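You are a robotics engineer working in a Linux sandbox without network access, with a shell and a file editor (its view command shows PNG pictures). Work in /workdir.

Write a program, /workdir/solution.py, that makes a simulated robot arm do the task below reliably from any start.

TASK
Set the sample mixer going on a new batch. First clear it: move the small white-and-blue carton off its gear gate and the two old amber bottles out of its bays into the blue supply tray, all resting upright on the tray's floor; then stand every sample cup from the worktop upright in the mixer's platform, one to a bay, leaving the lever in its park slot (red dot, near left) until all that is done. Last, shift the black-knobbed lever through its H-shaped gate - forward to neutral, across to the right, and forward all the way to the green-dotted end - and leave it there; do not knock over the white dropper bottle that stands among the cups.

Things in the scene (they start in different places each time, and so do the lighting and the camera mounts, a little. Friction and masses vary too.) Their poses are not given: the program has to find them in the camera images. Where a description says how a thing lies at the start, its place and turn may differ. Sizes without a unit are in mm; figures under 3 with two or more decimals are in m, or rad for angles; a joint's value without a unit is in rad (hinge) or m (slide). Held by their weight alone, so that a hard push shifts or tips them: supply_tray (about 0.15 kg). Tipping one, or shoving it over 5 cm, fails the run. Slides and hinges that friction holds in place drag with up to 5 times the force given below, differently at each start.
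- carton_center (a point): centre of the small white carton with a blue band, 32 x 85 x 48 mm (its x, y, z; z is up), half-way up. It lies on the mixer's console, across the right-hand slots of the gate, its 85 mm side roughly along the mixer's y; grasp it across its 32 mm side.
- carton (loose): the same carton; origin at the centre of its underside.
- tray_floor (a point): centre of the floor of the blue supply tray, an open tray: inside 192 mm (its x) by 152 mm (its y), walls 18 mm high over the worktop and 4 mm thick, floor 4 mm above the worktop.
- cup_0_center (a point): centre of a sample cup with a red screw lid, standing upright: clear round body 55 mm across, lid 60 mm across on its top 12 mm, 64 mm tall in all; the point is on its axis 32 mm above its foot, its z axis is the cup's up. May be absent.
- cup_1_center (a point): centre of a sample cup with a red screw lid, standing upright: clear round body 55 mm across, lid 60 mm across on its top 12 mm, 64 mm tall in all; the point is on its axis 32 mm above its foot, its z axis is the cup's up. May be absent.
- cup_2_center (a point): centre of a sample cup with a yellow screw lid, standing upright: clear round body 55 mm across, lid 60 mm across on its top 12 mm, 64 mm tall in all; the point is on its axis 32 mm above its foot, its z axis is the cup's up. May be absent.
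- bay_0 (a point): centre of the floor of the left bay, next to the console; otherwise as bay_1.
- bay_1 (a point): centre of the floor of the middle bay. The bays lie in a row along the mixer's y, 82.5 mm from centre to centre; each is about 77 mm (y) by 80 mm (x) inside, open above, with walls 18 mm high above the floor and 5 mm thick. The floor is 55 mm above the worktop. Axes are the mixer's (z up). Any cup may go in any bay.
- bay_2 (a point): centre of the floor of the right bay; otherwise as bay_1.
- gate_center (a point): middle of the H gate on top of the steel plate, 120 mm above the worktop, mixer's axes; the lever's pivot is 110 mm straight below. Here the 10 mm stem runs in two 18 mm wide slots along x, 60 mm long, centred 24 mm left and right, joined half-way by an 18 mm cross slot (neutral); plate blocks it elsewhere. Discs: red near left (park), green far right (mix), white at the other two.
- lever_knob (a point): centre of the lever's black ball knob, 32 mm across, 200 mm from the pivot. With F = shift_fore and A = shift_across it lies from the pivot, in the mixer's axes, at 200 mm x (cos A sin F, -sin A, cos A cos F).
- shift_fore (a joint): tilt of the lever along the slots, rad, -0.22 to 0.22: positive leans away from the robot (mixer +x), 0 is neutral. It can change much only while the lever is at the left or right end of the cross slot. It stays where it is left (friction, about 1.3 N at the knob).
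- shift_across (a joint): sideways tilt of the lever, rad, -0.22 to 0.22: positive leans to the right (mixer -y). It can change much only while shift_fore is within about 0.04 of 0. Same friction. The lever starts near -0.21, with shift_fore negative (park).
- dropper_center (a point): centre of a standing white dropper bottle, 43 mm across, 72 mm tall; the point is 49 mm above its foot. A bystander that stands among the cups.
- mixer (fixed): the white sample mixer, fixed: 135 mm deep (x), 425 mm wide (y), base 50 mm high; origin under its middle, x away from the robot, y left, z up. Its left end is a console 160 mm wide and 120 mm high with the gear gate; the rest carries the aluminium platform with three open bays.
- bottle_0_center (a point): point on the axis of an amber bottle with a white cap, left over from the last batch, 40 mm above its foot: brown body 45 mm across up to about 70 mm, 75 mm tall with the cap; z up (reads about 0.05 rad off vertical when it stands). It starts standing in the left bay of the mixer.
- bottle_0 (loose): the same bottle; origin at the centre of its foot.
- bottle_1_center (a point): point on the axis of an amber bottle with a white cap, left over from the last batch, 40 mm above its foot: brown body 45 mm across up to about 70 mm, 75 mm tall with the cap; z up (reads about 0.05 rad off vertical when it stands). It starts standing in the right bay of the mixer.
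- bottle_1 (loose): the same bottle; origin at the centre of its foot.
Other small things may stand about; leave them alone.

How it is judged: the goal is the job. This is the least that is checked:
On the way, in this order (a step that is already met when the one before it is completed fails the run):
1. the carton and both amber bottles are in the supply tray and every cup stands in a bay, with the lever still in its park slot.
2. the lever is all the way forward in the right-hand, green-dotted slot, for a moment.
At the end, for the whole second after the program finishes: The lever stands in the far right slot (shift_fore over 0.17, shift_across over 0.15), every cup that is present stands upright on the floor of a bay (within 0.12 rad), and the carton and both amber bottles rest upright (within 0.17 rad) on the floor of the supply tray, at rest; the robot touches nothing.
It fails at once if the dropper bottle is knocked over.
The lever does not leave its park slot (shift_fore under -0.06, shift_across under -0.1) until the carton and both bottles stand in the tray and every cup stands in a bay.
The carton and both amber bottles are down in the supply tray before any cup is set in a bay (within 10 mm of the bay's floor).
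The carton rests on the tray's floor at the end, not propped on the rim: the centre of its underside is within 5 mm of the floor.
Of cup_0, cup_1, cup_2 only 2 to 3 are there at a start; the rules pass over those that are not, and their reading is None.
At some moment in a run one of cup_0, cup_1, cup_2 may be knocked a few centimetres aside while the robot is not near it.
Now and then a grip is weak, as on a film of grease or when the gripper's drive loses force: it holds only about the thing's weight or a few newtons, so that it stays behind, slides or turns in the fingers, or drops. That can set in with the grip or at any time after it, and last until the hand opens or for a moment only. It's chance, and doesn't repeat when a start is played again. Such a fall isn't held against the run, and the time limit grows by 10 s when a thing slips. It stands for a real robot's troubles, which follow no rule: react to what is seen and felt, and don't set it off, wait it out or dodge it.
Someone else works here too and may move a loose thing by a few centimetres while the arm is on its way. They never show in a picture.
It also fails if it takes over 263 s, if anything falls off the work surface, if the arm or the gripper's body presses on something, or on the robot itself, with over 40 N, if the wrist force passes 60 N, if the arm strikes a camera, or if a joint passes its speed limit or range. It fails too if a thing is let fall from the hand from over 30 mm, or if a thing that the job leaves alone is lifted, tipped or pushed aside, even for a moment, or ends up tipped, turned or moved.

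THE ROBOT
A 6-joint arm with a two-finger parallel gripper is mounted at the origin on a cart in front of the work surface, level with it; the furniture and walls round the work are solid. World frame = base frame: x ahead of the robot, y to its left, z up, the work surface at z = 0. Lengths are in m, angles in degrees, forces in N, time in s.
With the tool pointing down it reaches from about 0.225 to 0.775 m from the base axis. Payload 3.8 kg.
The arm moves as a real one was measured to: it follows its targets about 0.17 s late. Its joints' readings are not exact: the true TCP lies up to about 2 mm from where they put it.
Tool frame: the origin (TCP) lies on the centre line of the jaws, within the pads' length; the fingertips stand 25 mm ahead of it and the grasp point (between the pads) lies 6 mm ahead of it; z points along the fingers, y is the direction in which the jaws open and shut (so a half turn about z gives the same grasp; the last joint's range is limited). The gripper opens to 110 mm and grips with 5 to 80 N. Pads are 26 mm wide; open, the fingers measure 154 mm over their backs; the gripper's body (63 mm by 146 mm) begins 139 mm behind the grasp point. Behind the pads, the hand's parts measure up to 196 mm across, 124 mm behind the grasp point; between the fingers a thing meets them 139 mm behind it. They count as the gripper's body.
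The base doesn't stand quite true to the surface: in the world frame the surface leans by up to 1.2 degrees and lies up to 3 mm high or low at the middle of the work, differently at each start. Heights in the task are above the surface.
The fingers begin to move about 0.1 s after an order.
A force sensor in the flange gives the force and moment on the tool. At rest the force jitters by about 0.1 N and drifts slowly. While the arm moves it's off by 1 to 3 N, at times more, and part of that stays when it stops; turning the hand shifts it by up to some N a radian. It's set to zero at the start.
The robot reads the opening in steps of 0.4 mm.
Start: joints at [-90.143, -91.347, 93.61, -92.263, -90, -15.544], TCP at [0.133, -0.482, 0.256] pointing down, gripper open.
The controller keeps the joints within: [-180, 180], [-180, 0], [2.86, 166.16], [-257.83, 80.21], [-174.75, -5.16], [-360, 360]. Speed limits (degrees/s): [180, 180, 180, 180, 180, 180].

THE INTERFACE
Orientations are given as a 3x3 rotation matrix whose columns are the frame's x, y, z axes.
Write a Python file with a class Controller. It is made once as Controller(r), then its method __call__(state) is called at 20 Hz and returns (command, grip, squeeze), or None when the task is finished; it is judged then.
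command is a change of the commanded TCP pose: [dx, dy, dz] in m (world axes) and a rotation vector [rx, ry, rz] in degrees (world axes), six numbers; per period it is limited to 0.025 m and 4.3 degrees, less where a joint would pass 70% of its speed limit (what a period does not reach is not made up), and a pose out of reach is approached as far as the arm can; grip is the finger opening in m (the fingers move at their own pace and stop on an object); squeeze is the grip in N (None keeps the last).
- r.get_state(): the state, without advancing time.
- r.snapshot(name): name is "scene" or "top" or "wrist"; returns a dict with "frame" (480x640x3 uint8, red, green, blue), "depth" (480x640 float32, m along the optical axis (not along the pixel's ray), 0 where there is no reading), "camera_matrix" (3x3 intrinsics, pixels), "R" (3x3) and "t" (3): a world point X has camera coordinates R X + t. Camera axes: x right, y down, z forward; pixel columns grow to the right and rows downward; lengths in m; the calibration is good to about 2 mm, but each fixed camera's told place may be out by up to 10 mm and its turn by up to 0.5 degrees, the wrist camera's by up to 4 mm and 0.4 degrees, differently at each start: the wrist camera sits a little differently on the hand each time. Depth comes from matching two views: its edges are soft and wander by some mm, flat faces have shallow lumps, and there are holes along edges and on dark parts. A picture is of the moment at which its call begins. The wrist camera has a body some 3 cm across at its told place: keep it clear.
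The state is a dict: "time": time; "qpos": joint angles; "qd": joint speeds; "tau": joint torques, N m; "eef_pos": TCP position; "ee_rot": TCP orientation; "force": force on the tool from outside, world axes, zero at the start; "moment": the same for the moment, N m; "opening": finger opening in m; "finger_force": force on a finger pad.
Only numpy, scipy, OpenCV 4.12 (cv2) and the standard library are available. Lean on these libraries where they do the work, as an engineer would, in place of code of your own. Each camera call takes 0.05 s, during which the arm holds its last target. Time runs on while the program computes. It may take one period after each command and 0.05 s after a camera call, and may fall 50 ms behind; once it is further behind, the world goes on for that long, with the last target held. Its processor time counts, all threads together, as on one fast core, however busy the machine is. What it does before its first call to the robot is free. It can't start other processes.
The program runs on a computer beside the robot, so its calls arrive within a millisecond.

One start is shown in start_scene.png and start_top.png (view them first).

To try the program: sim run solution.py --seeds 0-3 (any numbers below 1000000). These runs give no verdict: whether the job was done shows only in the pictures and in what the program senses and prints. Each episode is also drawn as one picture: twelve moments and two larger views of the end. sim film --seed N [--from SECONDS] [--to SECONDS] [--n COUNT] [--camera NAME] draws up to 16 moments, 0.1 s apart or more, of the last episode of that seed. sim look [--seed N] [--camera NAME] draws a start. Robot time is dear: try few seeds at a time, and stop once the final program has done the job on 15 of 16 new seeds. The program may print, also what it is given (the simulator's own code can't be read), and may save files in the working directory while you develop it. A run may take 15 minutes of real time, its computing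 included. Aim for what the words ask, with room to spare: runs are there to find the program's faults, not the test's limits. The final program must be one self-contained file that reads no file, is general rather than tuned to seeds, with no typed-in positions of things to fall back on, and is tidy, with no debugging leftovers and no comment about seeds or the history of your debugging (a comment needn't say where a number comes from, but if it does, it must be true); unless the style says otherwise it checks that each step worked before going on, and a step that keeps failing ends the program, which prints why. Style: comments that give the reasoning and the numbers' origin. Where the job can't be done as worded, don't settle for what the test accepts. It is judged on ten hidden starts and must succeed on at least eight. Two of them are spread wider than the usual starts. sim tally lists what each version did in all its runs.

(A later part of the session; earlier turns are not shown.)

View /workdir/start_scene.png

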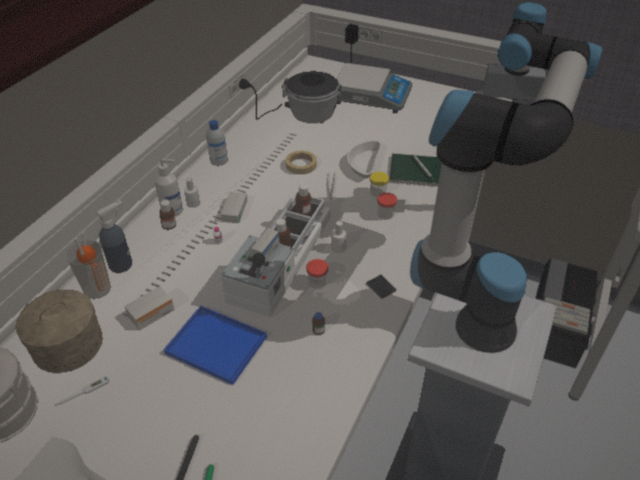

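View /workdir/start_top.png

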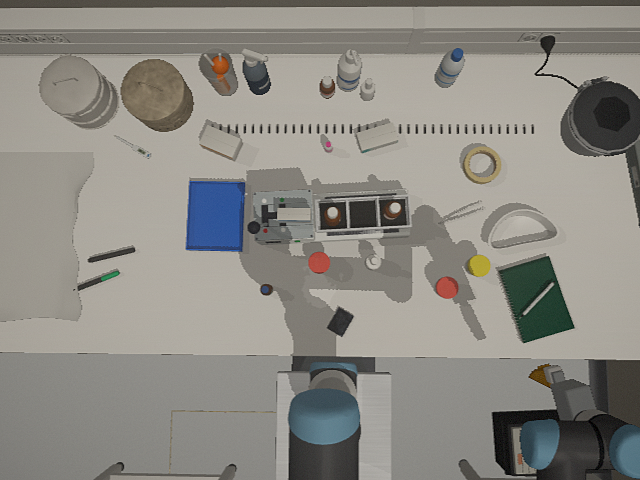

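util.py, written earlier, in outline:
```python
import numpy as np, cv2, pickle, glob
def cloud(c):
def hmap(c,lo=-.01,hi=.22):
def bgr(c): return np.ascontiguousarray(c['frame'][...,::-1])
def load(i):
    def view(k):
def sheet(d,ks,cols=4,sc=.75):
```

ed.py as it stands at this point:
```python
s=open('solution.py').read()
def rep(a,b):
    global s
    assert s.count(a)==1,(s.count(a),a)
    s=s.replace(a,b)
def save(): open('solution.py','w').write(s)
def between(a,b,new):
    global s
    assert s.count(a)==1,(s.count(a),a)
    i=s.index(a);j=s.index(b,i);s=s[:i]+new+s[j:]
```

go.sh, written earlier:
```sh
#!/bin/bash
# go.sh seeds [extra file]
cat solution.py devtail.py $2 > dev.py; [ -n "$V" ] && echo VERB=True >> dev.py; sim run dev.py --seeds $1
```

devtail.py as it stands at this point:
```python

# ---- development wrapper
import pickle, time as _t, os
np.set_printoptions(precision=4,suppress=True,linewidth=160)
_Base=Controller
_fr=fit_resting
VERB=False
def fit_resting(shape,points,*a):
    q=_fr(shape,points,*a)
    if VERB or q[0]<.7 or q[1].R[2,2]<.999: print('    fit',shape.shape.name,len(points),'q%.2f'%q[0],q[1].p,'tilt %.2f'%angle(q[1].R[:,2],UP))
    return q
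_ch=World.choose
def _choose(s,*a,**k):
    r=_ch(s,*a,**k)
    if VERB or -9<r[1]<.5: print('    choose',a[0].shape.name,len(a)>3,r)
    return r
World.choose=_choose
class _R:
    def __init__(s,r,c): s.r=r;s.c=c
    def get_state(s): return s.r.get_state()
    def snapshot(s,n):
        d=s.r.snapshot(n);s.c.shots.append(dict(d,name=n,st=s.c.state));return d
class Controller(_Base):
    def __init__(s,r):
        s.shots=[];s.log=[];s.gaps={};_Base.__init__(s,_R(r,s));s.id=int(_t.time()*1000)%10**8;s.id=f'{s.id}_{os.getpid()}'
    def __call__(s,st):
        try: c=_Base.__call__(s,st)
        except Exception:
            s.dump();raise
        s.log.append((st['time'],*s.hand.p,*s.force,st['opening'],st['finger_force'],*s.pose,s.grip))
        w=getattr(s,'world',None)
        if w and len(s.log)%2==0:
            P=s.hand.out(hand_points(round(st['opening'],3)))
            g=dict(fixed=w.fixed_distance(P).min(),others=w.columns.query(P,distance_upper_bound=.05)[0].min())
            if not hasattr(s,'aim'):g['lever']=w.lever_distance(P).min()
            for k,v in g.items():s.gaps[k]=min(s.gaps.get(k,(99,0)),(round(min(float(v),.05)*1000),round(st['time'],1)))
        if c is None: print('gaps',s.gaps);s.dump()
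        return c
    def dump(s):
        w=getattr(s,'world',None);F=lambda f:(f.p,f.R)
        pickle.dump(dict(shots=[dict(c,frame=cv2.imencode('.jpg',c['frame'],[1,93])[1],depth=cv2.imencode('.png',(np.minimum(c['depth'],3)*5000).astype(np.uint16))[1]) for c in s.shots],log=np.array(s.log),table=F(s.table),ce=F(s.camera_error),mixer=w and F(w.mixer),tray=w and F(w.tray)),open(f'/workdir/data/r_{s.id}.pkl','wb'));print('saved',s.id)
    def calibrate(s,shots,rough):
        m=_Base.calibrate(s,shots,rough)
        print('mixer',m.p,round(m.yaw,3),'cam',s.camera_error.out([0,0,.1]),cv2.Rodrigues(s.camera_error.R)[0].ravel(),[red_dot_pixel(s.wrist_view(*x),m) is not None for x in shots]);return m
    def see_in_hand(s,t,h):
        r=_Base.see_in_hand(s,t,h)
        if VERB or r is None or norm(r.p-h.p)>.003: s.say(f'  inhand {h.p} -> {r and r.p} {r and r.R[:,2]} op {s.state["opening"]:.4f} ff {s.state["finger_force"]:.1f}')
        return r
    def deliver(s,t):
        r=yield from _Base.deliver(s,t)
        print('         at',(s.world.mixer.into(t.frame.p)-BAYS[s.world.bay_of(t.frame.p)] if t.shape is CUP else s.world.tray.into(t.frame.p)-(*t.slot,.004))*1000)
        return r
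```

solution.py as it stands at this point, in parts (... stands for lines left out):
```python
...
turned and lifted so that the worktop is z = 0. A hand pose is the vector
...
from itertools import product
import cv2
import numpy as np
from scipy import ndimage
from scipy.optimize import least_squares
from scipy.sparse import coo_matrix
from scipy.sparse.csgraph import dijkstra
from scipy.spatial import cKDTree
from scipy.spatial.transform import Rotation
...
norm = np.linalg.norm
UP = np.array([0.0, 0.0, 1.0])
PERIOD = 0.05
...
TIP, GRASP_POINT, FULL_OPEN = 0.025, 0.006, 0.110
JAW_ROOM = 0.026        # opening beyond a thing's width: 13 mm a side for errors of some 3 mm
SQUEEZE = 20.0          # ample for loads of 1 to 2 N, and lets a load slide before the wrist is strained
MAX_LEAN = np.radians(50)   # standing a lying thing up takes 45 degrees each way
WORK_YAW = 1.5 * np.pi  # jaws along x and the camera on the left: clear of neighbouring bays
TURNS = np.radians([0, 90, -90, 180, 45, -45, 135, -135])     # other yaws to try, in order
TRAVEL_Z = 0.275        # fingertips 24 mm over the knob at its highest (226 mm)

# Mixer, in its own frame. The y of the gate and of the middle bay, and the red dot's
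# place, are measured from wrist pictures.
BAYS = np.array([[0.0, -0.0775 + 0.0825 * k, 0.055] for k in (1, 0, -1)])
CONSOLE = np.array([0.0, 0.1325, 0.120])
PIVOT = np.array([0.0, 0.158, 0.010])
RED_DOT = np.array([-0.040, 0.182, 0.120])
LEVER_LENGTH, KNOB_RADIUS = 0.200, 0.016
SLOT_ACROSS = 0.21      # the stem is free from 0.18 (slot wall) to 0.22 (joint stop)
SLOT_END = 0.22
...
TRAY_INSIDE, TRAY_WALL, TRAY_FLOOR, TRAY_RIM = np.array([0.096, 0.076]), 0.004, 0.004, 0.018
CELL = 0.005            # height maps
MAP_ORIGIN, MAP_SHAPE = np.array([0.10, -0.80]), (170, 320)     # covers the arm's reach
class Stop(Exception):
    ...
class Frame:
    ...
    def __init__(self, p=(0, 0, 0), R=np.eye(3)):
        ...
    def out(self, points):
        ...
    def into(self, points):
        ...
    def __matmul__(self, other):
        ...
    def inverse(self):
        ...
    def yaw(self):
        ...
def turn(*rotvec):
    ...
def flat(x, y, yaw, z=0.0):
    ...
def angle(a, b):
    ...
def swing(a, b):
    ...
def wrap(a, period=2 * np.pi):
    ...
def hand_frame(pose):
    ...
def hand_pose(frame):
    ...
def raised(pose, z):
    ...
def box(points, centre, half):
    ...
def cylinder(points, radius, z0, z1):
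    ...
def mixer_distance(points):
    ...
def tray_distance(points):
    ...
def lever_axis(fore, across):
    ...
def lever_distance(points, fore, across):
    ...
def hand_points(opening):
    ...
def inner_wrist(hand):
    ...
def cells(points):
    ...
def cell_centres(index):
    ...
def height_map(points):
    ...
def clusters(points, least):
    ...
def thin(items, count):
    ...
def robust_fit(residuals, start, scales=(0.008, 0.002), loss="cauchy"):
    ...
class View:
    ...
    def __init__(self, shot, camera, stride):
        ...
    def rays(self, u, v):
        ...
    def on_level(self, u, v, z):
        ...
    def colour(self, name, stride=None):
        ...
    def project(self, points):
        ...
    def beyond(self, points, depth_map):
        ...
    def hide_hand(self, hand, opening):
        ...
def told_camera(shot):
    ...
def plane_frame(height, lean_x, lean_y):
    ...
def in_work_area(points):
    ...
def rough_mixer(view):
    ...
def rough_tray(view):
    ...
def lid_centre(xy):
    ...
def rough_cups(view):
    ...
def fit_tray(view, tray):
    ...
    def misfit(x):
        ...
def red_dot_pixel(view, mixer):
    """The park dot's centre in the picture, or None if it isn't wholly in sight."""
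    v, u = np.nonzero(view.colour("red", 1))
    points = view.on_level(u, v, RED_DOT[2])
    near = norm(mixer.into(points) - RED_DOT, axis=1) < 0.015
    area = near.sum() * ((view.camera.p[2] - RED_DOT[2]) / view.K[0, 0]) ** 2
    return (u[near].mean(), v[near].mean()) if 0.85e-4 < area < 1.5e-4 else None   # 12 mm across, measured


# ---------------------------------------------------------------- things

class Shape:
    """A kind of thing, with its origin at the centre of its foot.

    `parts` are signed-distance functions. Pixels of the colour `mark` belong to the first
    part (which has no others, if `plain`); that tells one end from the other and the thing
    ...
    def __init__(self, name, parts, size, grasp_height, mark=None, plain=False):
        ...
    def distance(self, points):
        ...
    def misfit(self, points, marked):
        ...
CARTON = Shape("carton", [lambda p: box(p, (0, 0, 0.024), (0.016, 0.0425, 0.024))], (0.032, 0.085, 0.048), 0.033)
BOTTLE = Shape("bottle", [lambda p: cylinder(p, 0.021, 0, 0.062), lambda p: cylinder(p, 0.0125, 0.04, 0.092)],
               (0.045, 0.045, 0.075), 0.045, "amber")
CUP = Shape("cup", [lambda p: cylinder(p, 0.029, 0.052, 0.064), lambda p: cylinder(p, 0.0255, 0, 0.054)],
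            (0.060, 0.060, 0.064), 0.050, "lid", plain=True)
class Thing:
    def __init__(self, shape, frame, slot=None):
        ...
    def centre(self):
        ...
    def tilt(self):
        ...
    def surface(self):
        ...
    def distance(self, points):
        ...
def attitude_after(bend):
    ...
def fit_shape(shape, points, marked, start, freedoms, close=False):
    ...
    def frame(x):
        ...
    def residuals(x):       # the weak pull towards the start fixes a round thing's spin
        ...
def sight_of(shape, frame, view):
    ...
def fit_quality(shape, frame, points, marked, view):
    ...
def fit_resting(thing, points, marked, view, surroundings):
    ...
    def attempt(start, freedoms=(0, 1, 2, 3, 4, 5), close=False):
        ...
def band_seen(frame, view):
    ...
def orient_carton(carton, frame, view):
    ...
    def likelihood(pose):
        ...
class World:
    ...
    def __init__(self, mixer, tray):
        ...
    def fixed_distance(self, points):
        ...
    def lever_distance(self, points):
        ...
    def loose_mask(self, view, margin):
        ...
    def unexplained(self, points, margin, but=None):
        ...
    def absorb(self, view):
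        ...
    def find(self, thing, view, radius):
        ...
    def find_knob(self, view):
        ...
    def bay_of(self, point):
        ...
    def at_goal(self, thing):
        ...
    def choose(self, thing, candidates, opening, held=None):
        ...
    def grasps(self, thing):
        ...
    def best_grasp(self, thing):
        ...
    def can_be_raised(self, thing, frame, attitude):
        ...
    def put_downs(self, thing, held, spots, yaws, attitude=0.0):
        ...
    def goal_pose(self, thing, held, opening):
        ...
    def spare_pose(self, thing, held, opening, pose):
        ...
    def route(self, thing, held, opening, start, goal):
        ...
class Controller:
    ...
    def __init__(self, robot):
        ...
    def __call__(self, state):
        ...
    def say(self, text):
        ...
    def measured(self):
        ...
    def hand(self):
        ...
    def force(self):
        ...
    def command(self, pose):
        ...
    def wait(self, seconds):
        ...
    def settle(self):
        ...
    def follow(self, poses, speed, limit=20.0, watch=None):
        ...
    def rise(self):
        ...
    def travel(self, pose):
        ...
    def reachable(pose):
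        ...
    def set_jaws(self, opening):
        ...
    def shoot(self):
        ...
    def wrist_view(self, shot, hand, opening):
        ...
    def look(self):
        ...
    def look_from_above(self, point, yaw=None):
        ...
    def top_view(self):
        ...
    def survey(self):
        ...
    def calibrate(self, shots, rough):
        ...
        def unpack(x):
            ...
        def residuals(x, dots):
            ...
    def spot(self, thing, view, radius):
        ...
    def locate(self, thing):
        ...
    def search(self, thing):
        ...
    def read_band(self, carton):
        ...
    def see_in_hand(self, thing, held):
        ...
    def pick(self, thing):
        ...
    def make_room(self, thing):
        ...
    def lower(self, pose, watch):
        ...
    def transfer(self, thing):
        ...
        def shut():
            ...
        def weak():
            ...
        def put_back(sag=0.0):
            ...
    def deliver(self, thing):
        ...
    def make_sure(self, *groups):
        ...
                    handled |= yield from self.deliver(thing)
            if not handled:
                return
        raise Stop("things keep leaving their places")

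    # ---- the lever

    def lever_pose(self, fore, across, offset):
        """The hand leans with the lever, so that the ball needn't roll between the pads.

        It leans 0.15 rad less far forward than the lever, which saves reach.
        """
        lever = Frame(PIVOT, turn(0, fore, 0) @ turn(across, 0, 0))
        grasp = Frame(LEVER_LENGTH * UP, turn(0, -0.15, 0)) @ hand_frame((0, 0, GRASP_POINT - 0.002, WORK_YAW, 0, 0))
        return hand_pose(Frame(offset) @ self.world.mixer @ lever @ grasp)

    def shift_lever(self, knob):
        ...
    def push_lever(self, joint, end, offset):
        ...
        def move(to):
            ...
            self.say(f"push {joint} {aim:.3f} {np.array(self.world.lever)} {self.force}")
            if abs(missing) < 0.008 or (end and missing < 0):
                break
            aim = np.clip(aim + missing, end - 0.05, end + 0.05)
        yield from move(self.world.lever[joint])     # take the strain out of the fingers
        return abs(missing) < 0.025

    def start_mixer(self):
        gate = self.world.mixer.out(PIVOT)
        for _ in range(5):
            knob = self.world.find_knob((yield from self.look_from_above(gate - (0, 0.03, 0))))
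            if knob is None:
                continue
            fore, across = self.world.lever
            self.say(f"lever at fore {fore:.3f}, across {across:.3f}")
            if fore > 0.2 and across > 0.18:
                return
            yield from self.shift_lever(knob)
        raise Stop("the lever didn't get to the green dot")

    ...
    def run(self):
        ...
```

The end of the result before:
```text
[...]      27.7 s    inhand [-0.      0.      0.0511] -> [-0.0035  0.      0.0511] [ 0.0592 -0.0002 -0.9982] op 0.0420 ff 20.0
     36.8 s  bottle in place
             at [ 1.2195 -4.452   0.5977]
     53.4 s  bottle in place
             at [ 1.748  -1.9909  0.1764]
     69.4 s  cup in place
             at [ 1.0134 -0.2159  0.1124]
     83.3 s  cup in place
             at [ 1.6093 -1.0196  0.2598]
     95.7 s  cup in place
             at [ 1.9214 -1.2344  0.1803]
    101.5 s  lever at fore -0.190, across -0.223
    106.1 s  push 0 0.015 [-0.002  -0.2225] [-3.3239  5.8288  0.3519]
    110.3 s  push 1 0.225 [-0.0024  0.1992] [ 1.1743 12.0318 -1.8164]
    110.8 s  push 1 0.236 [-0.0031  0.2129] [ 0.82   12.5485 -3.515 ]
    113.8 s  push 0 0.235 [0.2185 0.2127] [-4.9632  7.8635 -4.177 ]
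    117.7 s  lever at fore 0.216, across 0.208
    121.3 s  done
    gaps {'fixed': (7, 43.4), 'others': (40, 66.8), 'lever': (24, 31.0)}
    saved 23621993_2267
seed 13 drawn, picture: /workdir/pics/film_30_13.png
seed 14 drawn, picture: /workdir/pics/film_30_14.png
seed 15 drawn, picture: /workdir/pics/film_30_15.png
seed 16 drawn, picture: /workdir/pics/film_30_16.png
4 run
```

```bash
cd /workdir; cat > t5.py <<'E'
from util import *
import solution as S
rows=[]
for f in sorted(glob.glob('data/r_*')):
    try:d,C,W,view=load(f[7:-4])
    except Exception as e: continue
    row=[];ar=[]
    for k in (1,2,3):
        v=view(k);(pv,pu),_,_=v.project(W.mixer.out([S.RED_DOT]));a=cv2.getRectSubPix(bgr(d['shots'][k]),(50,50),(float(pu[0]),float(pv[0])))
        row.append(cv2.resize(a,None,fx=3,fy=3,interpolation=0))
        y,x=np.nonzero(v.colour('red',1));P=W.mixer.into(v.on_level(x,y,.12))-S.RED_DOT;n=np.linalg.norm(P,axis=1)<.015
        ar.append((round(n.sum()*((v.camera.p[2]-.12)/v.K[0,0])**2*1e6),(P[n].mean(0)[:2]*1e3).round(1).tolist()))
    print(f,ar);rows.append(np.vstack(row))
cv2.imwrite('m.png',np.hstack(rows))
E
python3 t5.py
```

View /workdir/m.png

```text
data/r_23463319_2105.pkl [(125, [-0.1, 0.3]), (124, [-0.2, 0.1]), (144, [0.0, 0.2])]
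data/r_23463350_2099.pkl [(127, [-0.1, 0.0]), (124, [-0.1, 0.4]), (148, [0.1, 0.2])]
data/r_23463476_2100.pkl [(131, [-0.2, 0.8]), (125, [-0.1, -0.0]), (157, [-0.0, 0.3])]
data/r_23463485_2096.pkl [(135, [0.1, 0.1]), (131, [0.0, 0.5]), (150, [0.0, 0.2])]
data/r_23621861_2262.pkl [(132, [-0.2, 0.6]), (125, [-0.0, -0.1]), (157, [-0.8, 4.9])]
data/r_23621993_2267.pkl [(130, [-0.1, 0.1]), (128, [-0.1, 0.3]), (151, [-0.0, 0.3])]
data/r_23622002_2263.pkl [(131, [-0.2, 0.7]), (124, [-0.2, 0.1]), (146, [0.2, 0.2])]
data/r_23622030_2265.pkl [(129, [-0.0, 0.2]), (119, [-0.1, 0.4]), (149, [-0.0, 0.3])]
```

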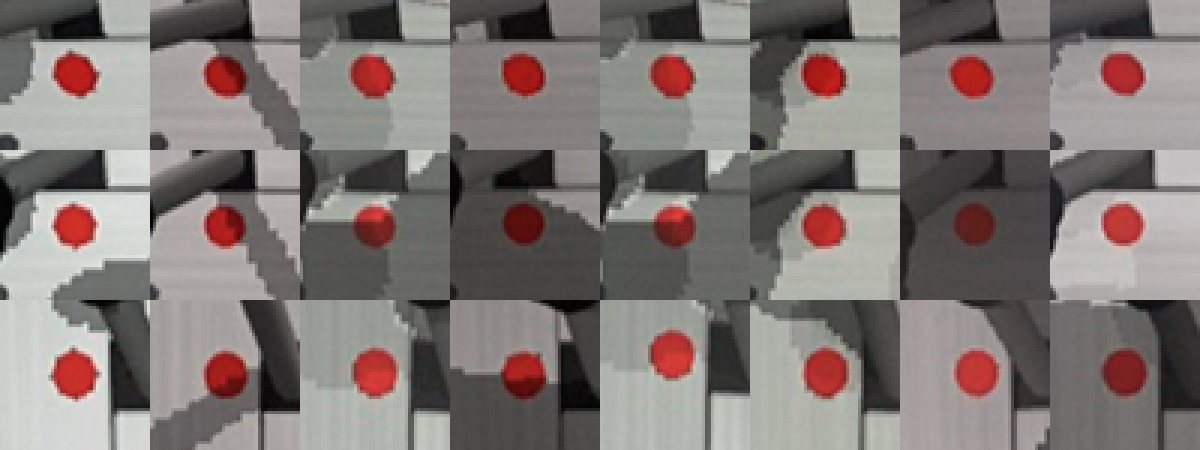

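```bash
cd /workdir; python3 - <<'E'
from ed import *
between('''    near = norm(mixer.into(points) - RED_DOT''','# ---------------------------------------------------------------- things','''    near = norm(mixer.into(points) - RED_DOT, axis=1) < 0.018
    if near.sum() < 30:
        return None
    size = cv2.minAreaRect(points[near, :2].astype(np.float32))[1]
    return (u[near].mean(), v[near].mean()) if 0.009 < min(size) and max(size) < 0.016 else None   # it measures 12 mm


''')
between('    def lever_pose(self','    def start_mixer','''    def lever_pose(self, angles, offset):
        """The hand leans with the lever, so that the ball needn't roll between the pads.

        It leans 0.15 rad less far forward than the lever, which saves reach.
        """
        lever = Frame(PIVOT, turn(0, angles[0], 0) @ turn(angles[1], 0, 0))
        grasp = Frame(LEVER_LENGTH * UP, turn(0, -0.15, 0)) @ hand_frame((0, 0, GRASP_POINT - 0.002, WORK_YAW, 0, 0))
        return hand_pose(Frame(offset) @ self.world.mixer @ lever @ grasp)

    def shift_lever(self, knob):
        """Grasp the knob and take it through the gate from wherever it stands."""
        world = self.world
        aim = np.array(world.lever)     # (fore, across) that the hand is at
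        offset = knob - world.mixer.out(PIVOT + LEVER_LENGTH * lever_axis(*aim))
        opening = self.grip = 2 * KNOB_RADIUS + JAW_ROOM
        pose = self.lever_pose(aim, offset)
        yield from self.travel(self.reachable(raised(pose, TRAVEL_Z)))
        yield from self.follow([raised(pose, pose[2] + 0.05)], 0.1)
        if not (yield from self.follow([pose], 0.07, limit=8)):
            return
        yield from self.settle()
        zero = self.force
        yield from self.set_jaws(0)

        def move(joint, to):
            start, aim[joint] = aim.copy(), to
            way = [self.lever_pose(angles, offset) for angles in np.linspace(start, aim, 12)]
            free = yield from self.follow(way, 0.035, limit=18, watch=lambda: self.state["opening"] < 0.02)
            yield from self.settle()
            offset[2] += (self.force - zero)[2] / 30e3      # yield along the stem, where all is stiff
            return free

        def push(joint, end):
            """Move one joint to `end`, by sight; False if it doesn't get there.

            The fingers give about 1 mm a newton, so the lever's drag of up to 6.5 N leaves
            it as much as 0.03 rad behind: the hand goes on by what is seen to be missing.
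            """
            to = end + 0.015 * np.sign(end - aim[joint])
            for _ in range(3):
                if not (yield from move(joint, to)) or world.find_knob(self.look()) is None:
                    return False
                missing = end - world.lever[joint]
                if abs(missing) < 0.008 or (end and missing < 0):
                    break
                to = np.clip(to + missing, end - 0.05, end + 0.05)
            yield from move(joint, world.lever[joint])      # take the strain out of the fingers
            return abs(missing) < 0.025

        legs = [(0, 0.0), (1, SLOT_ACROSS), (0, SLOT_END)]
        # Neutral is skipped if an earlier try has got it to the right-hand slots.
        for joint, end in legs[1:] if aim[1] > 0.15 else legs:
            if not (yield from push(joint, end)):
                break
        yield from self.set_jaws(opening)

''')
save()
s=open('devtail.py').read()
s=s.replace("hasattr(s,'aim')","hasattr(s,'lev')").replace("    def deliver(","""    def shift_lever(s,k):
        s.lev=1;i=len(s.log);yield from _Base.shift_lever(s,k);F=np.array(s.log[i+40:])[:,4:7];print('   lever force range',np.ptp(F,axis=0))
    def deliver(""")
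open('devtail.py','w').write(s)
E
cat > t6.py <<'E'
from util import *
import solution as S
im=[]
for f in sorted(glob.glob('data/r_*')):
    try:d,C,W,view=load(f[7:-4])
    except Exception as e: continue
    best=None
    for k,c in enumerate(d['shots']):
        if c['name']=='wrist' and c['st']['eef_pos'][2]>.26 and 35<c['st']['time']<50:
            if abs(W.mixer.into(c['st']['eef_pos'])[1]+.2)<.03:best=k
    v=view(best);r,c=np.mgrid[:260,:600];P=W.mixer.out(np.dstack([.065-r*.0005,.07-c*.0005,r*0+.073]).reshape(-1,3))
    a=bgr(d['shots'][best])[v.project(P)[0]].reshape(260,600,3).copy()
    for b in S.BAYS:cv2.rectangle(a,(round((.07-b[1]-.03875)*2000),50),(round((.07-b[1]+.03875)*2000),210),(0,0,255))
    im.append(a)
im+=[im[0]*0]*3
cv2.imwrite('m.png',np.vstack([np.hstack(im[i:i+3]) for i in (0,3,6)]))
E
python3 t6.py
```

View /workdir/m.png

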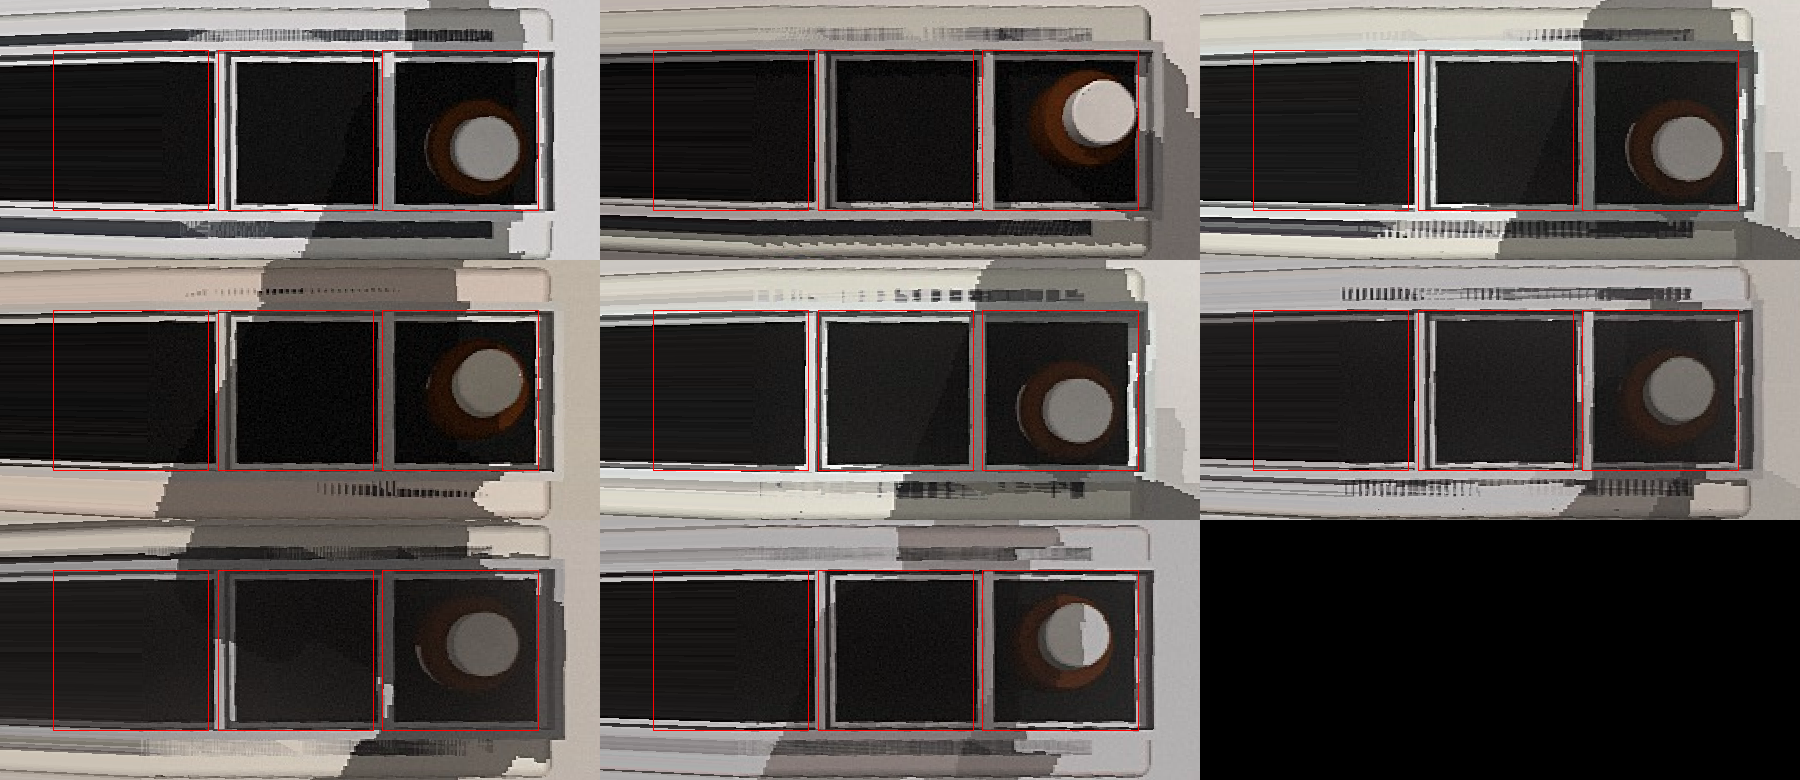

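```bash
cd /workdir; sed -i 's/-0.0775 + 0.0825/-0.081 + 0.0825/' solution.py; rm data/r_*; sed -i "s/^KINDS=.*/KINDS=('carton','bottle');MAXD=3/" drop.py; ./go.sh 17-20 drop.py
```

```text
seed 17: ran (146.02 s, 3.67 s of it while the program computed)
  peaks (forces smoothed over 0.04 s; joint_speed as a share of its limit): {'wrist_N': 10.75, 'joint_speed': 0.37}; upsets: ['cup_1 knocked at 38.8 s']
  printed:
    mixer [0.6484 0.0085 0.    ] -0.021 cam [ 0.0025 -0.0001  0.1001] [-0.003  -0.0009  0.0116] [True, True, True]
    DROP 15.4833 [0.4901 0.2108 0.1146]
     17.2 s    inhand [0.0002 0.     0.0393] -> [0.0248 0.     0.0655] [-0.0117 -0.     -0.9999] op 0.0300 ff 19.0
        choose carton True (array([ 0.4482,  0.3358,  0.0698,  4.5838,  0.0116, -0.0015]), np.float64(-0.3175351749163183))
     24.5 s  carton in place
             at [ 6.8523 -2.0306  0.1631]
    DROP 34.05 [0.4884 0.2021 0.1105]
     35.2 s  the bottle was dropped
     49.8 s  bottle in place
             at [ 3.0359 -2.1017  0.2342]
    DROP 59.925 [ 0.4291 -0.1289  0.0947]
     61.1 s  the bottle was dropped
     76.9 s  bottle in place
             at [ 1.3928 -1.4464 -0.174 ]
     91.7 s  cup in place
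             at [ 1.4015 -1.6739  0.0159]
    105.4 s  cup in place
             at [0.9776 0.2683 0.011 ]
    118.8 s  cup in place
             at [ 2.1573 -1.9253  0.2311]
    125.1 s  lever at fore -0.181, across -0.210
       lever force range [6.0807 7.0996 4.8748]
    140.1 s  lever at fore 0.213, across 0.211
    144.2 s  done
    gaps {'fixed': (3, 83.8), 'others': (19, 41.6), 'lever': (22, 15.6)}
    saved 23788447_2420
seed 18: ran (26.68 s, 3.93 s of it while the program computed)
  peaks (forces smoothed over 0.04 s; joint_speed as a share of its limit): {'wrist_N': 4.24, 'joint_speed': 0.37}; upsets: ['cup_0 knocked at 7.5 s', 'supply_tray was moved 35 mm at 15.3 s']
  printed:
    mixer [0.6589 0.0018 0.    ] -0.067 cam [-0.0021  0.0008  0.1001] [-0.0004 -0.0012  0.0106] [True, True, True]
    DROP 14.475 [0.7266 0.1587 0.1843]
     16.2 s  the carton was dropped
        fit carton 837 q0.97 [0.6415 0.2971 0.0273] tilt 1.55
        choose carton False (array([ 0.644 ,  0.2939,  0.0396,  3.1718,  0.3328, -0.7716]), np.float64(-6.086363110686787))
        choose carton False (array([ 0.6399,  0.2921,  0.0436,  3.1718,  0.3328, -0.7716]), np.float64(-5.18795290126221))
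        fit carton 2026 q0.99 [0.6886 0.3047 0.0273] tilt 1.60
        choose carton False (array([ 0.4854,  0.198 ,  0.0432,  6.9754,  0.7234, -0.3919]), np.float64(-0.19136124022576775))
        choose carton False (array([ 0.478 ,  0.2346,  0.0432,  5.4047, -0.3919, -0.7234]), np.float64(-0.19521002730759268))
        choose carton False (array([0.5015, 0.2068, 0.0309, 4.6193, 0.7887, 0.2344]), np.float64(-4.801038443093259))
        choose carton False (array([ 0.4948,  0.2459,  0.0432,  1.4777, -0.7887, -0.2344]), np.float64(0.16909877890443695))
        choose carton False (array([0.5104, 0.2117, 0.0309, 5.4047, 0.3919, 0.7234]), np.float64(-6.501528053271626))
        choose carton False (array([ 0.5146,  0.242 ,  0.0432,  3.8339, -0.7234,  0.3919]), np.float64(0.16909877890443348))
        choose carton False (array([ 0.5259,  0.2252,  0.0432,  6.1901, -0.2344,  0.7887]), np.float64(-1.7084415162895612))
        choose carton False (array([ 0.4854,  0.168 ,  0.0432,  3.8339,  0.7234, -0.3919]), np.float64(-0.1681019016688617))
        choose carton False (array([ 0.478 ,  0.2046,  0.0432,  2.2631, -0.3919, -0.7234]), np.float64(0.1690987789044352))
        choose carton False (array([0.5015, 0.1768, 0.0309, 4.6193, 0.7887, 0.2344]), np.float64(-5.305836965441851))
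        choose carton False (array([ 0.4948,  0.2159,  0.0432,  1.4777, -0.7887, -0.2344]), np.float64(0.16909877890443695))
        choose carton False (array([ 0.5146,  0.212 ,  0.0432,  6.9754, -0.7234,  0.3919]), np.float64(-2.134027097770587))
        choose carton False (array([ 0.5259,  0.1952,  0.0432,  6.1901, -0.2344,  0.7887]), np.float64(-3.6212567967246962))
        choose carton True (array([ 0.5301,  0.2204,  0.0335,  4.7124, -0.0002,  0.0102]), np.float64(-0.16540557475695425))
        choose carton False (array([ 0.5154,  0.198 ,  0.0432,  3.8339,  0.7234, -0.3919]), np.float64(-0.026595395789520648))
        choose carton False (array([ 0.508 ,  0.2346,  0.0432,  2.2631, -0.3919, -0.7234]), np.float64(0.07487507788451032))
        choose carton True (array([0.5304, 0.2199, 0.0335, 3.1416, 0.0102, 0.0002]), np.float64(-0.10808359518422626))
        choose carton False (array([0.552 , 0.2054, 0.0432, 5.4047, 0.3919, 0.7234]), np.float64(-7.4468873575949734))
        choose carton False (array([ 0.5446,  0.242 ,  0.0432,  3.8339, -0.7234,  0.3919]), np.float64(-2.623987455429454))
        choose carton True (array([ 0.5299,  0.2196,  0.0335,  1.5708,  0.0002, -0.0102]), np.float64(-0.00013827302284355933))
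        choose carton False (array([ 0.6541,  0.2748,  0.0432,  6.1901,  0.2344, -0.7887]), np.float64(-8.4448095372678))
        choose carton True (array([ 0.6798,  0.2803,  0.0335,  5.4978, -0.0073,  0.007 ]), np.float64(-0.2155356472910957))
        choose carton False (array([ 0.658 ,  0.2946,  0.0432,  2.2631, -0.3919, -0.7234]), np.float64(0.1690987789044352))
        choose carton True (array([ 0.6796,  0.2801,  0.0335,  6.2832, -0.0102, -0.0002]), np.float64(-2.2152138171269535))
        choose carton True (array([0.6804, 0.2799, 0.0335, 3.1416, 0.0102, 0.0002]), np.float64(-2.588707527772061))
        choose carton True (array([ 0.6797,  0.2798,  0.0335,  7.0686, -0.007 , -0.0073]), np.float64(-0.5595458720583147))
        choose carton True (array([ 0.6802,  0.2797,  0.0335,  2.3562,  0.0073, -0.007 ]), np.float64(-0.4120760935781749))
        choose carton False (array([ 0.358 ,  0.3246,  0.0432,  2.2631, -0.3919, -0.7234]), np.float64(0.1690987789044352))
        choose carton False (array([0.3852, 0.2841, 0.0432, 1.4777, 0.7887, 0.2344]), np.float64(0.1690987789044352))
        choose carton False (array([ 0.3748,  0.3359,  0.0432,  1.4777, -0.7887, -0.2344]), np.float64(0.16909877890443695))
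        choose carton False (array([0.402 , 0.2954, 0.0432, 2.2631, 0.3919, 0.7234]), np.float64(0.16909877890443173))
        choose carton False (array([ 0.3946,  0.332 ,  0.0432,  3.8339, -0.7234,  0.3919]), np.float64(0.16909877890443348))
        choose carton False (array([ 0.4059,  0.3152,  0.0432,  3.0485, -0.2344,  0.7887]), np.float64(0.16909877890444042))
        choose carton False (array([ 0.358 ,  0.3546,  0.0432,  2.2631, -0.3919, -0.7234]), np.float64(0.1690987789044352))
        choose carton False (array([0.3852, 0.3141, 0.0432, 1.4777, 0.7887, 0.2344]), np.float64(0.1690987789044352))
        choose carton False (array([ 0.3748,  0.3659,  0.0432,  1.4777, -0.7887, -0.2344]), np.float64(0.16909877890443695))
        choose carton False (array([0.402 , 0.3254, 0.0432, 5.4047, 0.3919, 0.7234]), np.float64(-0.8166248709713215))
        choose carton False (array([ 0.3946,  0.362 ,  0.0432,  3.8339, -0.7234,  0.3919]), np.float64(0.16909877890443348))
        choose carton False (array([ 0.4059,  0.3452,  0.0432,  3.0485, -0.2344,  0.7887]), np.float64(0.16909877890444042))
        choose carton False (array([ 0.6241,  0.2748,  0.0432,  6.1901,  0.2344, -0.7887]), np.float64(-4.8335580650268914))
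        choose carton True (array([ 0.6498,  0.2803,  0.0335,  5.4978, -0.0073,  0.007 ]), np.float64(-0.4297184647139896))
        choose carton False (array([ 0.628 ,  0.2946,  0.0432,  2.2631, -0.3919, -0.7234]), np.float64(0.1690987789044352))
        choose carton True (array([ 0.6496,  0.2801,  0.0335,  6.2832, -0.0102, -0.0002]), np.float64(-2.720012339475542))
        choose carton True (array([0.6504, 0.2799, 0.0335, 3.1416, 0.0102, 0.0002]), np.float64(-3.09350605012065))
        choose carton True (array([ 0.6497,  0.2798,  0.0335,  7.0686, -0.007 , -0.0073]), np.float64(0.23049928480110518))
        choose carton True (array([ 0.6502,  0.2797,  0.0335,  2.3562,  0.0073, -0.007 ]), np.float64(-0.2779025462692146))
        choose carton True (array([ 0.6499,  0.2796,  0.0335,  1.5708,  0.0002, -0.0102]), np.float64(0.019387836952271427))
        choose carton False (array([ 0.358 ,  0.3846,  0.0432,  2.2631, -0.3919, -0.7234]), np.float64(0.1690987789044352))
        choose carton False (array([0.3852, 0.3441, 0.0432, 1.4777, 0.7887, 0.2344]), np.float64(0.1690987789044352))
        choose carton False (array([ 0.3748,  0.3959,  0.0432,  1.4777, -0.7887, -0.2344]), np.float64(0.16909877890443695))
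        choose carton False (array([0.402 , 0.3554, 0.0432, 2.2631, 0.3919, 0.7234]), np.float64(0.16909877890443173))
        choose carton False (array([ 0.3946,  0.392 ,  0.0432,  3.8339, -0.7234,  0.3919]), np.float64(0.16909877890443348))
        choose carton False (array([ 0.4059,  0.3752,  0.0432,  3.0485, -0.2344,  0.7887]), np.float64(0.16909877890444042))
        choose carton True (array([ 0.5301,  0.2504,  0.0335,  4.7124, -0.0002,  0.0102]), np.float64(-0.07800466936492909))
        choose carton False (array([ 0.5154,  0.228 ,  0.0432,  3.8339,  0.7234, -0.3919]), np.float64(0.16909877890443173))
        choose carton True (array([0.5303, 0.2502, 0.0335, 3.927 , 0.007 , 0.0073]), np.float64(-0.2907086092184084))
        choose carton True (array([0.5304, 0.2499, 0.0335, 3.1416, 0.0102, 0.0002]), np.float64(0.2441693376683702))
        choose carton True (array([ 0.5297,  0.2498,  0.0335,  7.0686, -0.007 , -0.0073]), np.float64(-0.2262954517873288))
        choose carton True (array([ 0.5302,  0.2497,  0.0335,  2.3562,  0.0073, -0.007 ]), np.float64(0.3057174349596157))
        choose carton True (array([ 0.5299,  0.2496,  0.0335,  1.5708,  0.0002, -0.0102]), np.float64(-0.1376718495928824))
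        choose carton False (array([ 0.3541,  0.3948,  0.0432,  3.0485,  0.2344, -0.7887]), np.float64(0.16909877890444042))
        choose carton False (array([ 0.358 ,  0.4146,  0.0432,  2.2631, -0.3919, -0.7234]), np.float64(0.1690987789044352))
        choose carton False (array([0.3852, 0.3741, 0.0432, 1.4777, 0.7887, 0.2344]), np.float64(0.1690987789044352))
        choose carton False (array([ 0.3748,  0.4259,  0.0432,  1.4777, -0.7887, -0.2344]), np.float64(0.16909877890443695))
        choose carton False (array([0.402 , 0.3854, 0.0432, 2.2631, 0.3919, 0.7234]), np.float64(0.16909877890443173))
        choose carton False (array([ 0.3946,  0.422 ,  0.0432,  3.8339, -0.7234,  0.3919]), np.float64(0.16909877890443348))
        choose carton False (array([ 0.4059,  0.4052,  0.0432,  3.0485, -0.2344,  0.7887]), np.float64(0.16909877890444042))
        choose carton True (array([ 0.5301,  0.1904,  0.0335,  4.7124, -0.0002,  0.0102]), np.float64(-0.67020409710555))
        choose carton False (array([ 0.5154,  0.168 ,  0.0432,  3.8339,  0.7234, -0.3919]), np.float64(0.16909877890443173))
        choose carton False (array([ 0.508 ,  0.2046,  0.0432,  2.2631, -0.3919, -0.7234]), np.float64(0.1690987789044352))
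        choose carton True (array([0.5304, 0.1899, 0.0335, 3.1416, 0.0102, 0.0002]), np.float64(-0.40475472449208805))
        choose carton False (array([ 0.5425,  0.2081,  0.0391,  3.8339, -0.7234,  0.3919]), np.float64(-6.581725431687439))
        choose carton True (array([ 0.5299,  0.1896,  0.0335,  1.5708,  0.0002, -0.0102]), np.float64(-0.27391984204487574))
        choose carton False (array([ 0.5341,  0.5748,  0.0432,  3.0485,  0.2344, -0.7887]), np.float64(0.16909877890444042))
        choose carton False (array([ 0.5454,  0.558 ,  0.0432,  3.8339,  0.7234, -0.3919]), np.float64(0.16909877890443173))
        choose carton False (array([ 0.538 ,  0.5946,  0.0432,  2.2631, -0.3919, -0.7234]), np.float64(0.1690987789044352))
        choose carton False (array([0.5652, 0.5541, 0.0432, 1.4777, 0.7887, 0.2344]), np.float64(0.1690987789044352))
        choose carton False (array([ 0.5641,  0.5748,  0.0432,  3.0485,  0.2344, -0.7887]), np.float64(0.16909877890444042))
        choose carton False (array([ 0.5754,  0.558 ,  0.0432,  3.8339,  0.7234, -0.3919]), np.float64(0.16909877890443173))
        choose carton False (array([ 0.568 ,  0.5946,  0.0432,  2.2631, -0.3919, -0.7234]), np.float64(0.1690987789044352))
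        choose carton False (array([0.5952, 0.5541, 0.0432, 1.4777, 0.7887, 0.2344]), np.float64(0.1690987789044352))
        choose carton False (array([ 0.5041,  0.5748,  0.0432,  3.0485,  0.2344, -0.7887]), np.float64(0.16909877890444042))
        choose carton False (array([ 0.5154,  0.558 ,  0.0432,  3.8339,  0.7234, -0.3919]), np.float64(0.16909877890443173))
        choose carton False (array([ 0.508 ,  0.5946,  0.0432,  2.2631, -0.3919, -0.7234]), np.float64(0.1690987789044352))
        choose carton False (array([0.5352, 0.5541, 0.0432, 1.4777, 0.7887, 0.2344]), np.float64(0.1690987789044352))
        choose carton False (array([ 0.5941,  0.5748,  0.0432,  3.0485,  0.2344, -0.7887]), np.float64(0.16909877890444042))
        choose carton False (array([ 0.6054,  0.558 ,  0.0432,  3.8339,  0.7234, -0.3919]), np.float64(0.16909877890443173))
        choose carton False (array([ 0.598 ,  0.5946,  0.0432,  2.2631, -0.3919, -0.7234]), np.float64(0.1690987789044352))
        choose carton False (array([0.6252, 0.5541, 0.0432, 1.4777, 0.7887, 0.2344]), np.float64(0.1690987789044352))
        choose carton False (array([ 0.3541,  0.4248,  0.0432,  3.0485,  0.2344, -0.7887]), np.float64(0.16909877890444042))
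        choose carton False (array([ 0.358 ,  0.4446,  0.0432,  2.2631, -0.3919, -0.7234]), np.float64(0.1690987789044352))
        choose carton False (array([0.3852, 0.4041, 0.0432, 1.4777, 0.7887, 0.2344]), np.float64(0.1690987789044352))
        choose carton False (array([ 0.3748,  0.4559,  0.0432,  1.4777, -0.7887, -0.2344]), np.float64(0.16909877890443695))
        choose carton False (array([0.402 , 0.4154, 0.0432, 2.2631, 0.3919, 0.7234]), np.float64(0.16909877890443173))
        choose carton False (array([ 0.3946,  0.452 ,  0.0432,  3.8339, -0.7234,  0.3919]), np.float64(0.16909877890443348))
        choose carton False (array([ 0.4059,  0.4352,  0.0432,  3.0485, -0.2344,  0.7887]), np.float64(0.16909877890444042))
        choose carton False (array([ 0.328 ,  0.3246,  0.0432,  2.2631, -0.3919, -0.7234]), np.float64(0.1690987789044352))
        choose carton False (array([0.3552, 0.2841, 0.0432, 1.4777, 0.7887, 0.2344]), np.float64(0.1690987789044352))
        choose carton False (array([ 0.3448,  0.3359,  0.0432,  1.4777, -0.7887, -0.2344]), np.float64(0.16909877890443695))
        choose carton False (array([0.372 , 0.2954, 0.0432, 2.2631, 0.3919, 0.7234]), np.float64(0.16909877890443173))
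        choose carton False (array([ 0.3646,  0.332 ,  0.0432,  3.8339, -0.7234,  0.3919]), np.float64(0.16909877890443348))
        choose carton False (array([ 0.3759,  0.3152,  0.0432,  3.0485, -0.2344,  0.7887]), np.float64(0.16909877890444042))
        choose carton False (array([ 0.328 ,  0.3546,  0.0432,  2.2631, -0.3919, -0.7234]), np.float64(0.1690987789044352))
        choose carton False (array([0.3552, 0.3141, 0.0432, 1.4777, 0.7887, 0.2344]), np.float64(0.1690987789044352))
        choose carton False (array([ 0.3448,  0.3659,  0.0432,  1.4777, -0.7887, -0.2344]), np.float64(0.16909877890443695))
        choose carton False (array([0.372 , 0.3254, 0.0432, 2.2631, 0.3919, 0.7234]), np.float64(0.16909877890443173))
        choose carton False (array([ 0.3646,  0.362 ,  0.0432,  3.8339, -0.7234,  0.3919]), np.float64(0.16909877890443348))
        choose carton False (array([ 0.3759,  0.3452,  0.0432,  3.0485, -0.2344,  0.7887]), np.float64(0.16909877890444042))
        choose carton False (array([ 0.328 ,  0.3846,  0.0432,  2.2631, -0.3919, -0.7234]), np.float64(0.1690987789044352))
        choose carton False (array([0.3552, 0.3441, 0.0432, 1.4777, 0.7887, 0.2344]), np.float64(0.1690987789044352))
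        choose carton False (array([ 0.3448,  0.3959,  0.0432,  1.4777, -0.7887, -0.2344]), np.float64(0.16909877890443695))
        choose carton False (array([0.372 , 0.3554, 0.0432, 2.2631, 0.3919, 0.7234]), np.float64(0.16909877890443173))
        choose carton False (array([ 0.3646,  0.392 ,  0.0432,  3.8339, -0.7234,  0.3919]), np.float64(0.16909877890443348))
        choose carton False (array([ 0.3759,  0.3752,  0.0432,  3.0485, -0.2344,  0.7887]), np.float64(0.16909877890444042))
    Stopped at 23 s: there is no room to set the carton down
    gaps {'fixed': (7, 22.3), 'others': (29, 22.2), 'lever': (23, 15.0)}
    saved 23788452_2422
seed 19: ran (177.13 s, 6.48 s of it while the program computed)
  peaks (forces smoothed over 0.04 s; joint_speed as a share of its limit): {'wrist_N': 30.14, 'joint_speed': 0.42}; upsets: ['cup_2 knocked at 11.9 s']
  printed:
    mixer [ 0.6213 -0.0005  0.    ] -0.07 cam [-0.0005 -0.0024  0.0997] [0.0006 0.0036 0.0095] [True, True, True]
    DROP 14.4 [0.6903 0.1681 0.1834]
     15.9 s    inhand [ 0.0002 -0.      0.0386] -> [ 0.026  -0.      0.0699] [-0.8689  0.0001 -0.495 ] op 0.0300 ff 19.8
        choose carton True (array([0.6437, 0.2903, 0.0612, 4.8815, 1.0379, 0.1773]), np.float64(-7.047452166094294))
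        fit carton 328 q1.00 [0.6376 0.5005 0.0433] tilt 1.57
        fit carton 1690 q1.00 [0.608  0.5411 0.0448] tilt 1.58
     40.0 s  carton in place
             at [-9.698  -5.5694  0.1497]
    DROP 47.7833 [0.61  0.054 0.195]
     49.4 s    inhand [-0.0013  0.      0.0505] -> [0.0085 0.     0.0744] [ 0.0616 -0.0002 -0.9981] op 0.0405 ff 19.8
     57.8 s  bottle in place
             at [1.9606 5.7364 0.2451]
     64.5 s    inhand [0.     0.     0.0512] -> [-0.0035  0.      0.0506] [ 0.0525 -0.0004 -0.9986] op 0.0420 ff 20.0
    DROP 66.5333 [ 0.6078 -0.0723  0.1497]
     67.7 s  the bottle was dropped
        fit bottle 800 q0.88 [ 0.6237 -0.0345  0.0793] tilt 1.59
        choose bottle False (array([ 0.6227,  0.0148,  0.0824,  4.7333, -0.8092, -0.0169]), np.float64(-2.385396604241554))
        choose bottle False (array([ 0.6227,  0.0148,  0.0824,  4.7333, -0.8092, -0.0169]), np.float64(-2.2384395583963483))
        choose bottle False (array([ 0.6275,  0.011 ,  0.0957,  1.5886, -0.0289,  0.2613]), np.float64(-0.34396901049018463))
        fit bottle 1527 q0.93 [ 0.6227 -0.0351  0.0807] tilt 1.60
        fit bottle 651 q0.99 [ 0.4403 -0.2158  0.0248] tilt 1.61
        fit bottle 1752 q1.00 [ 0.4396 -0.216   0.0259] tilt 1.60
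    104.0 s  bottle in place
             at [  2.0573 -11.3274   0.4683]
    118.2 s  cup in place
             at [1.9763 0.1107 0.8595]
    124.3 s  weak grip on the cup: putting it back
    139.4 s  cup in place
             at [ 2.411  -1.1445  0.8905]
    152.1 s  cup in place
             at [ 0.7259 -1.6267  0.7982]
    157.6 s  lever at fore -0.188, across -0.218
       lever force range [4.7584 5.2219 4.1435]
    171.2 s  lever at fore 0.225, across 0.208
    175.2 s  done
    gaps {'fixed': (4, 73.6), 'others': (24, 130.8), 'lever': (14, 33.4)}
    saved 23788477_2424
seed 20: ran (43.86 s, 6.61 s of it while the program computed)
  peaks (forces smoothed over 0.04 s; joint_speed as a share of its limit): {'wrist_N': 3.64, 'joint_speed': 0.38}; upsets: ['supply_tray was moved 26 mm at 15.1 s']
  printed:
    mixer [ 0.5777 -0.0103  0.    ] 0.002 cam [-0.0004 -0.0002  0.1004] [ 0.0023 -0.0051  0.0166] [True, True, True]
    DROP 15.8417 [0.5699 0.3502 0.083 ]
     17.0 s  the carton was dropped
        choose carton True (array([ 0.4804,  0.4422,  0.0436,  1.4465, -0.0114,  0.0017]), np.float64(-0.159441441958332))
        choose carton True (array([ 0.3933,  0.4713,  0.0436,  4.5881,  0.01  , -0.0016]), np.float64(-0.16274030080352564))
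        choose carton True (array([0.4901, 0.4409, 0.0436, 6.1589, 0.0016, 0.01  ]), np.float64(-0.08222634589348853))
        choose carton True (array([ 0.3789,  0.4367,  0.0437,  4.5881,  0.0108, -0.0017]), np.float64(-0.19620092766017325))
        choose carton True (array([0.4803, 0.4421, 0.0436, 6.1589, 0.0014, 0.0088]), np.float64(-0.11812426507463529))
        choose carton True (array([ 0.5002,  0.4397,  0.0436,  4.5881,  0.0088, -0.0014]), np.float64(0.3206848488063455))
        choose carton True (array([0.4838, 0.4689, 0.0437, 6.1589, 0.0015, 0.0094]), np.float64(-0.20240317883943504))
        choose carton True (array([ 0.4903,  0.4408,  0.0437,  4.5881,  0.0094, -0.0015]), np.float64(-0.15500797451523554))
        choose carton True (array([0.4948, 0.4766, 0.0437, 6.1589, 0.0015, 0.0094]), np.float64(0.13927563008655877))
        choose carton True (array([0.65  , 0.46  , 0.0397, 6.2832, 0.0003, 0.0095]), np.float64(0.14039887691980252))
        choose carton True (array([ 0.4881,  0.423 ,  0.0437,  4.5881,  0.0094, -0.0015]), np.float64(-0.15858145583277997))
        choose carton True (array([0.4947, 0.4766, 0.0437, 6.1589, 0.0015, 0.0094]), np.float64(0.1467469996045776))
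    Stopped at 42 s: the carton can't be set down
    gaps {'fixed': (-2, 26.4), 'others': (19, 35.5), 'lever': (38, 14.4)}
    saved 23788434_2421
seed 17 drawn, picture: /workdir/pics/film_34_17.png
seed 18 drawn, picture: /workdir/pics/film_34_18.png
seed 19 drawn, picture: /workdir/pics/film_34_19.png
seed 20 drawn, picture: /workdir/pics/film_34_20.png
4 run
```

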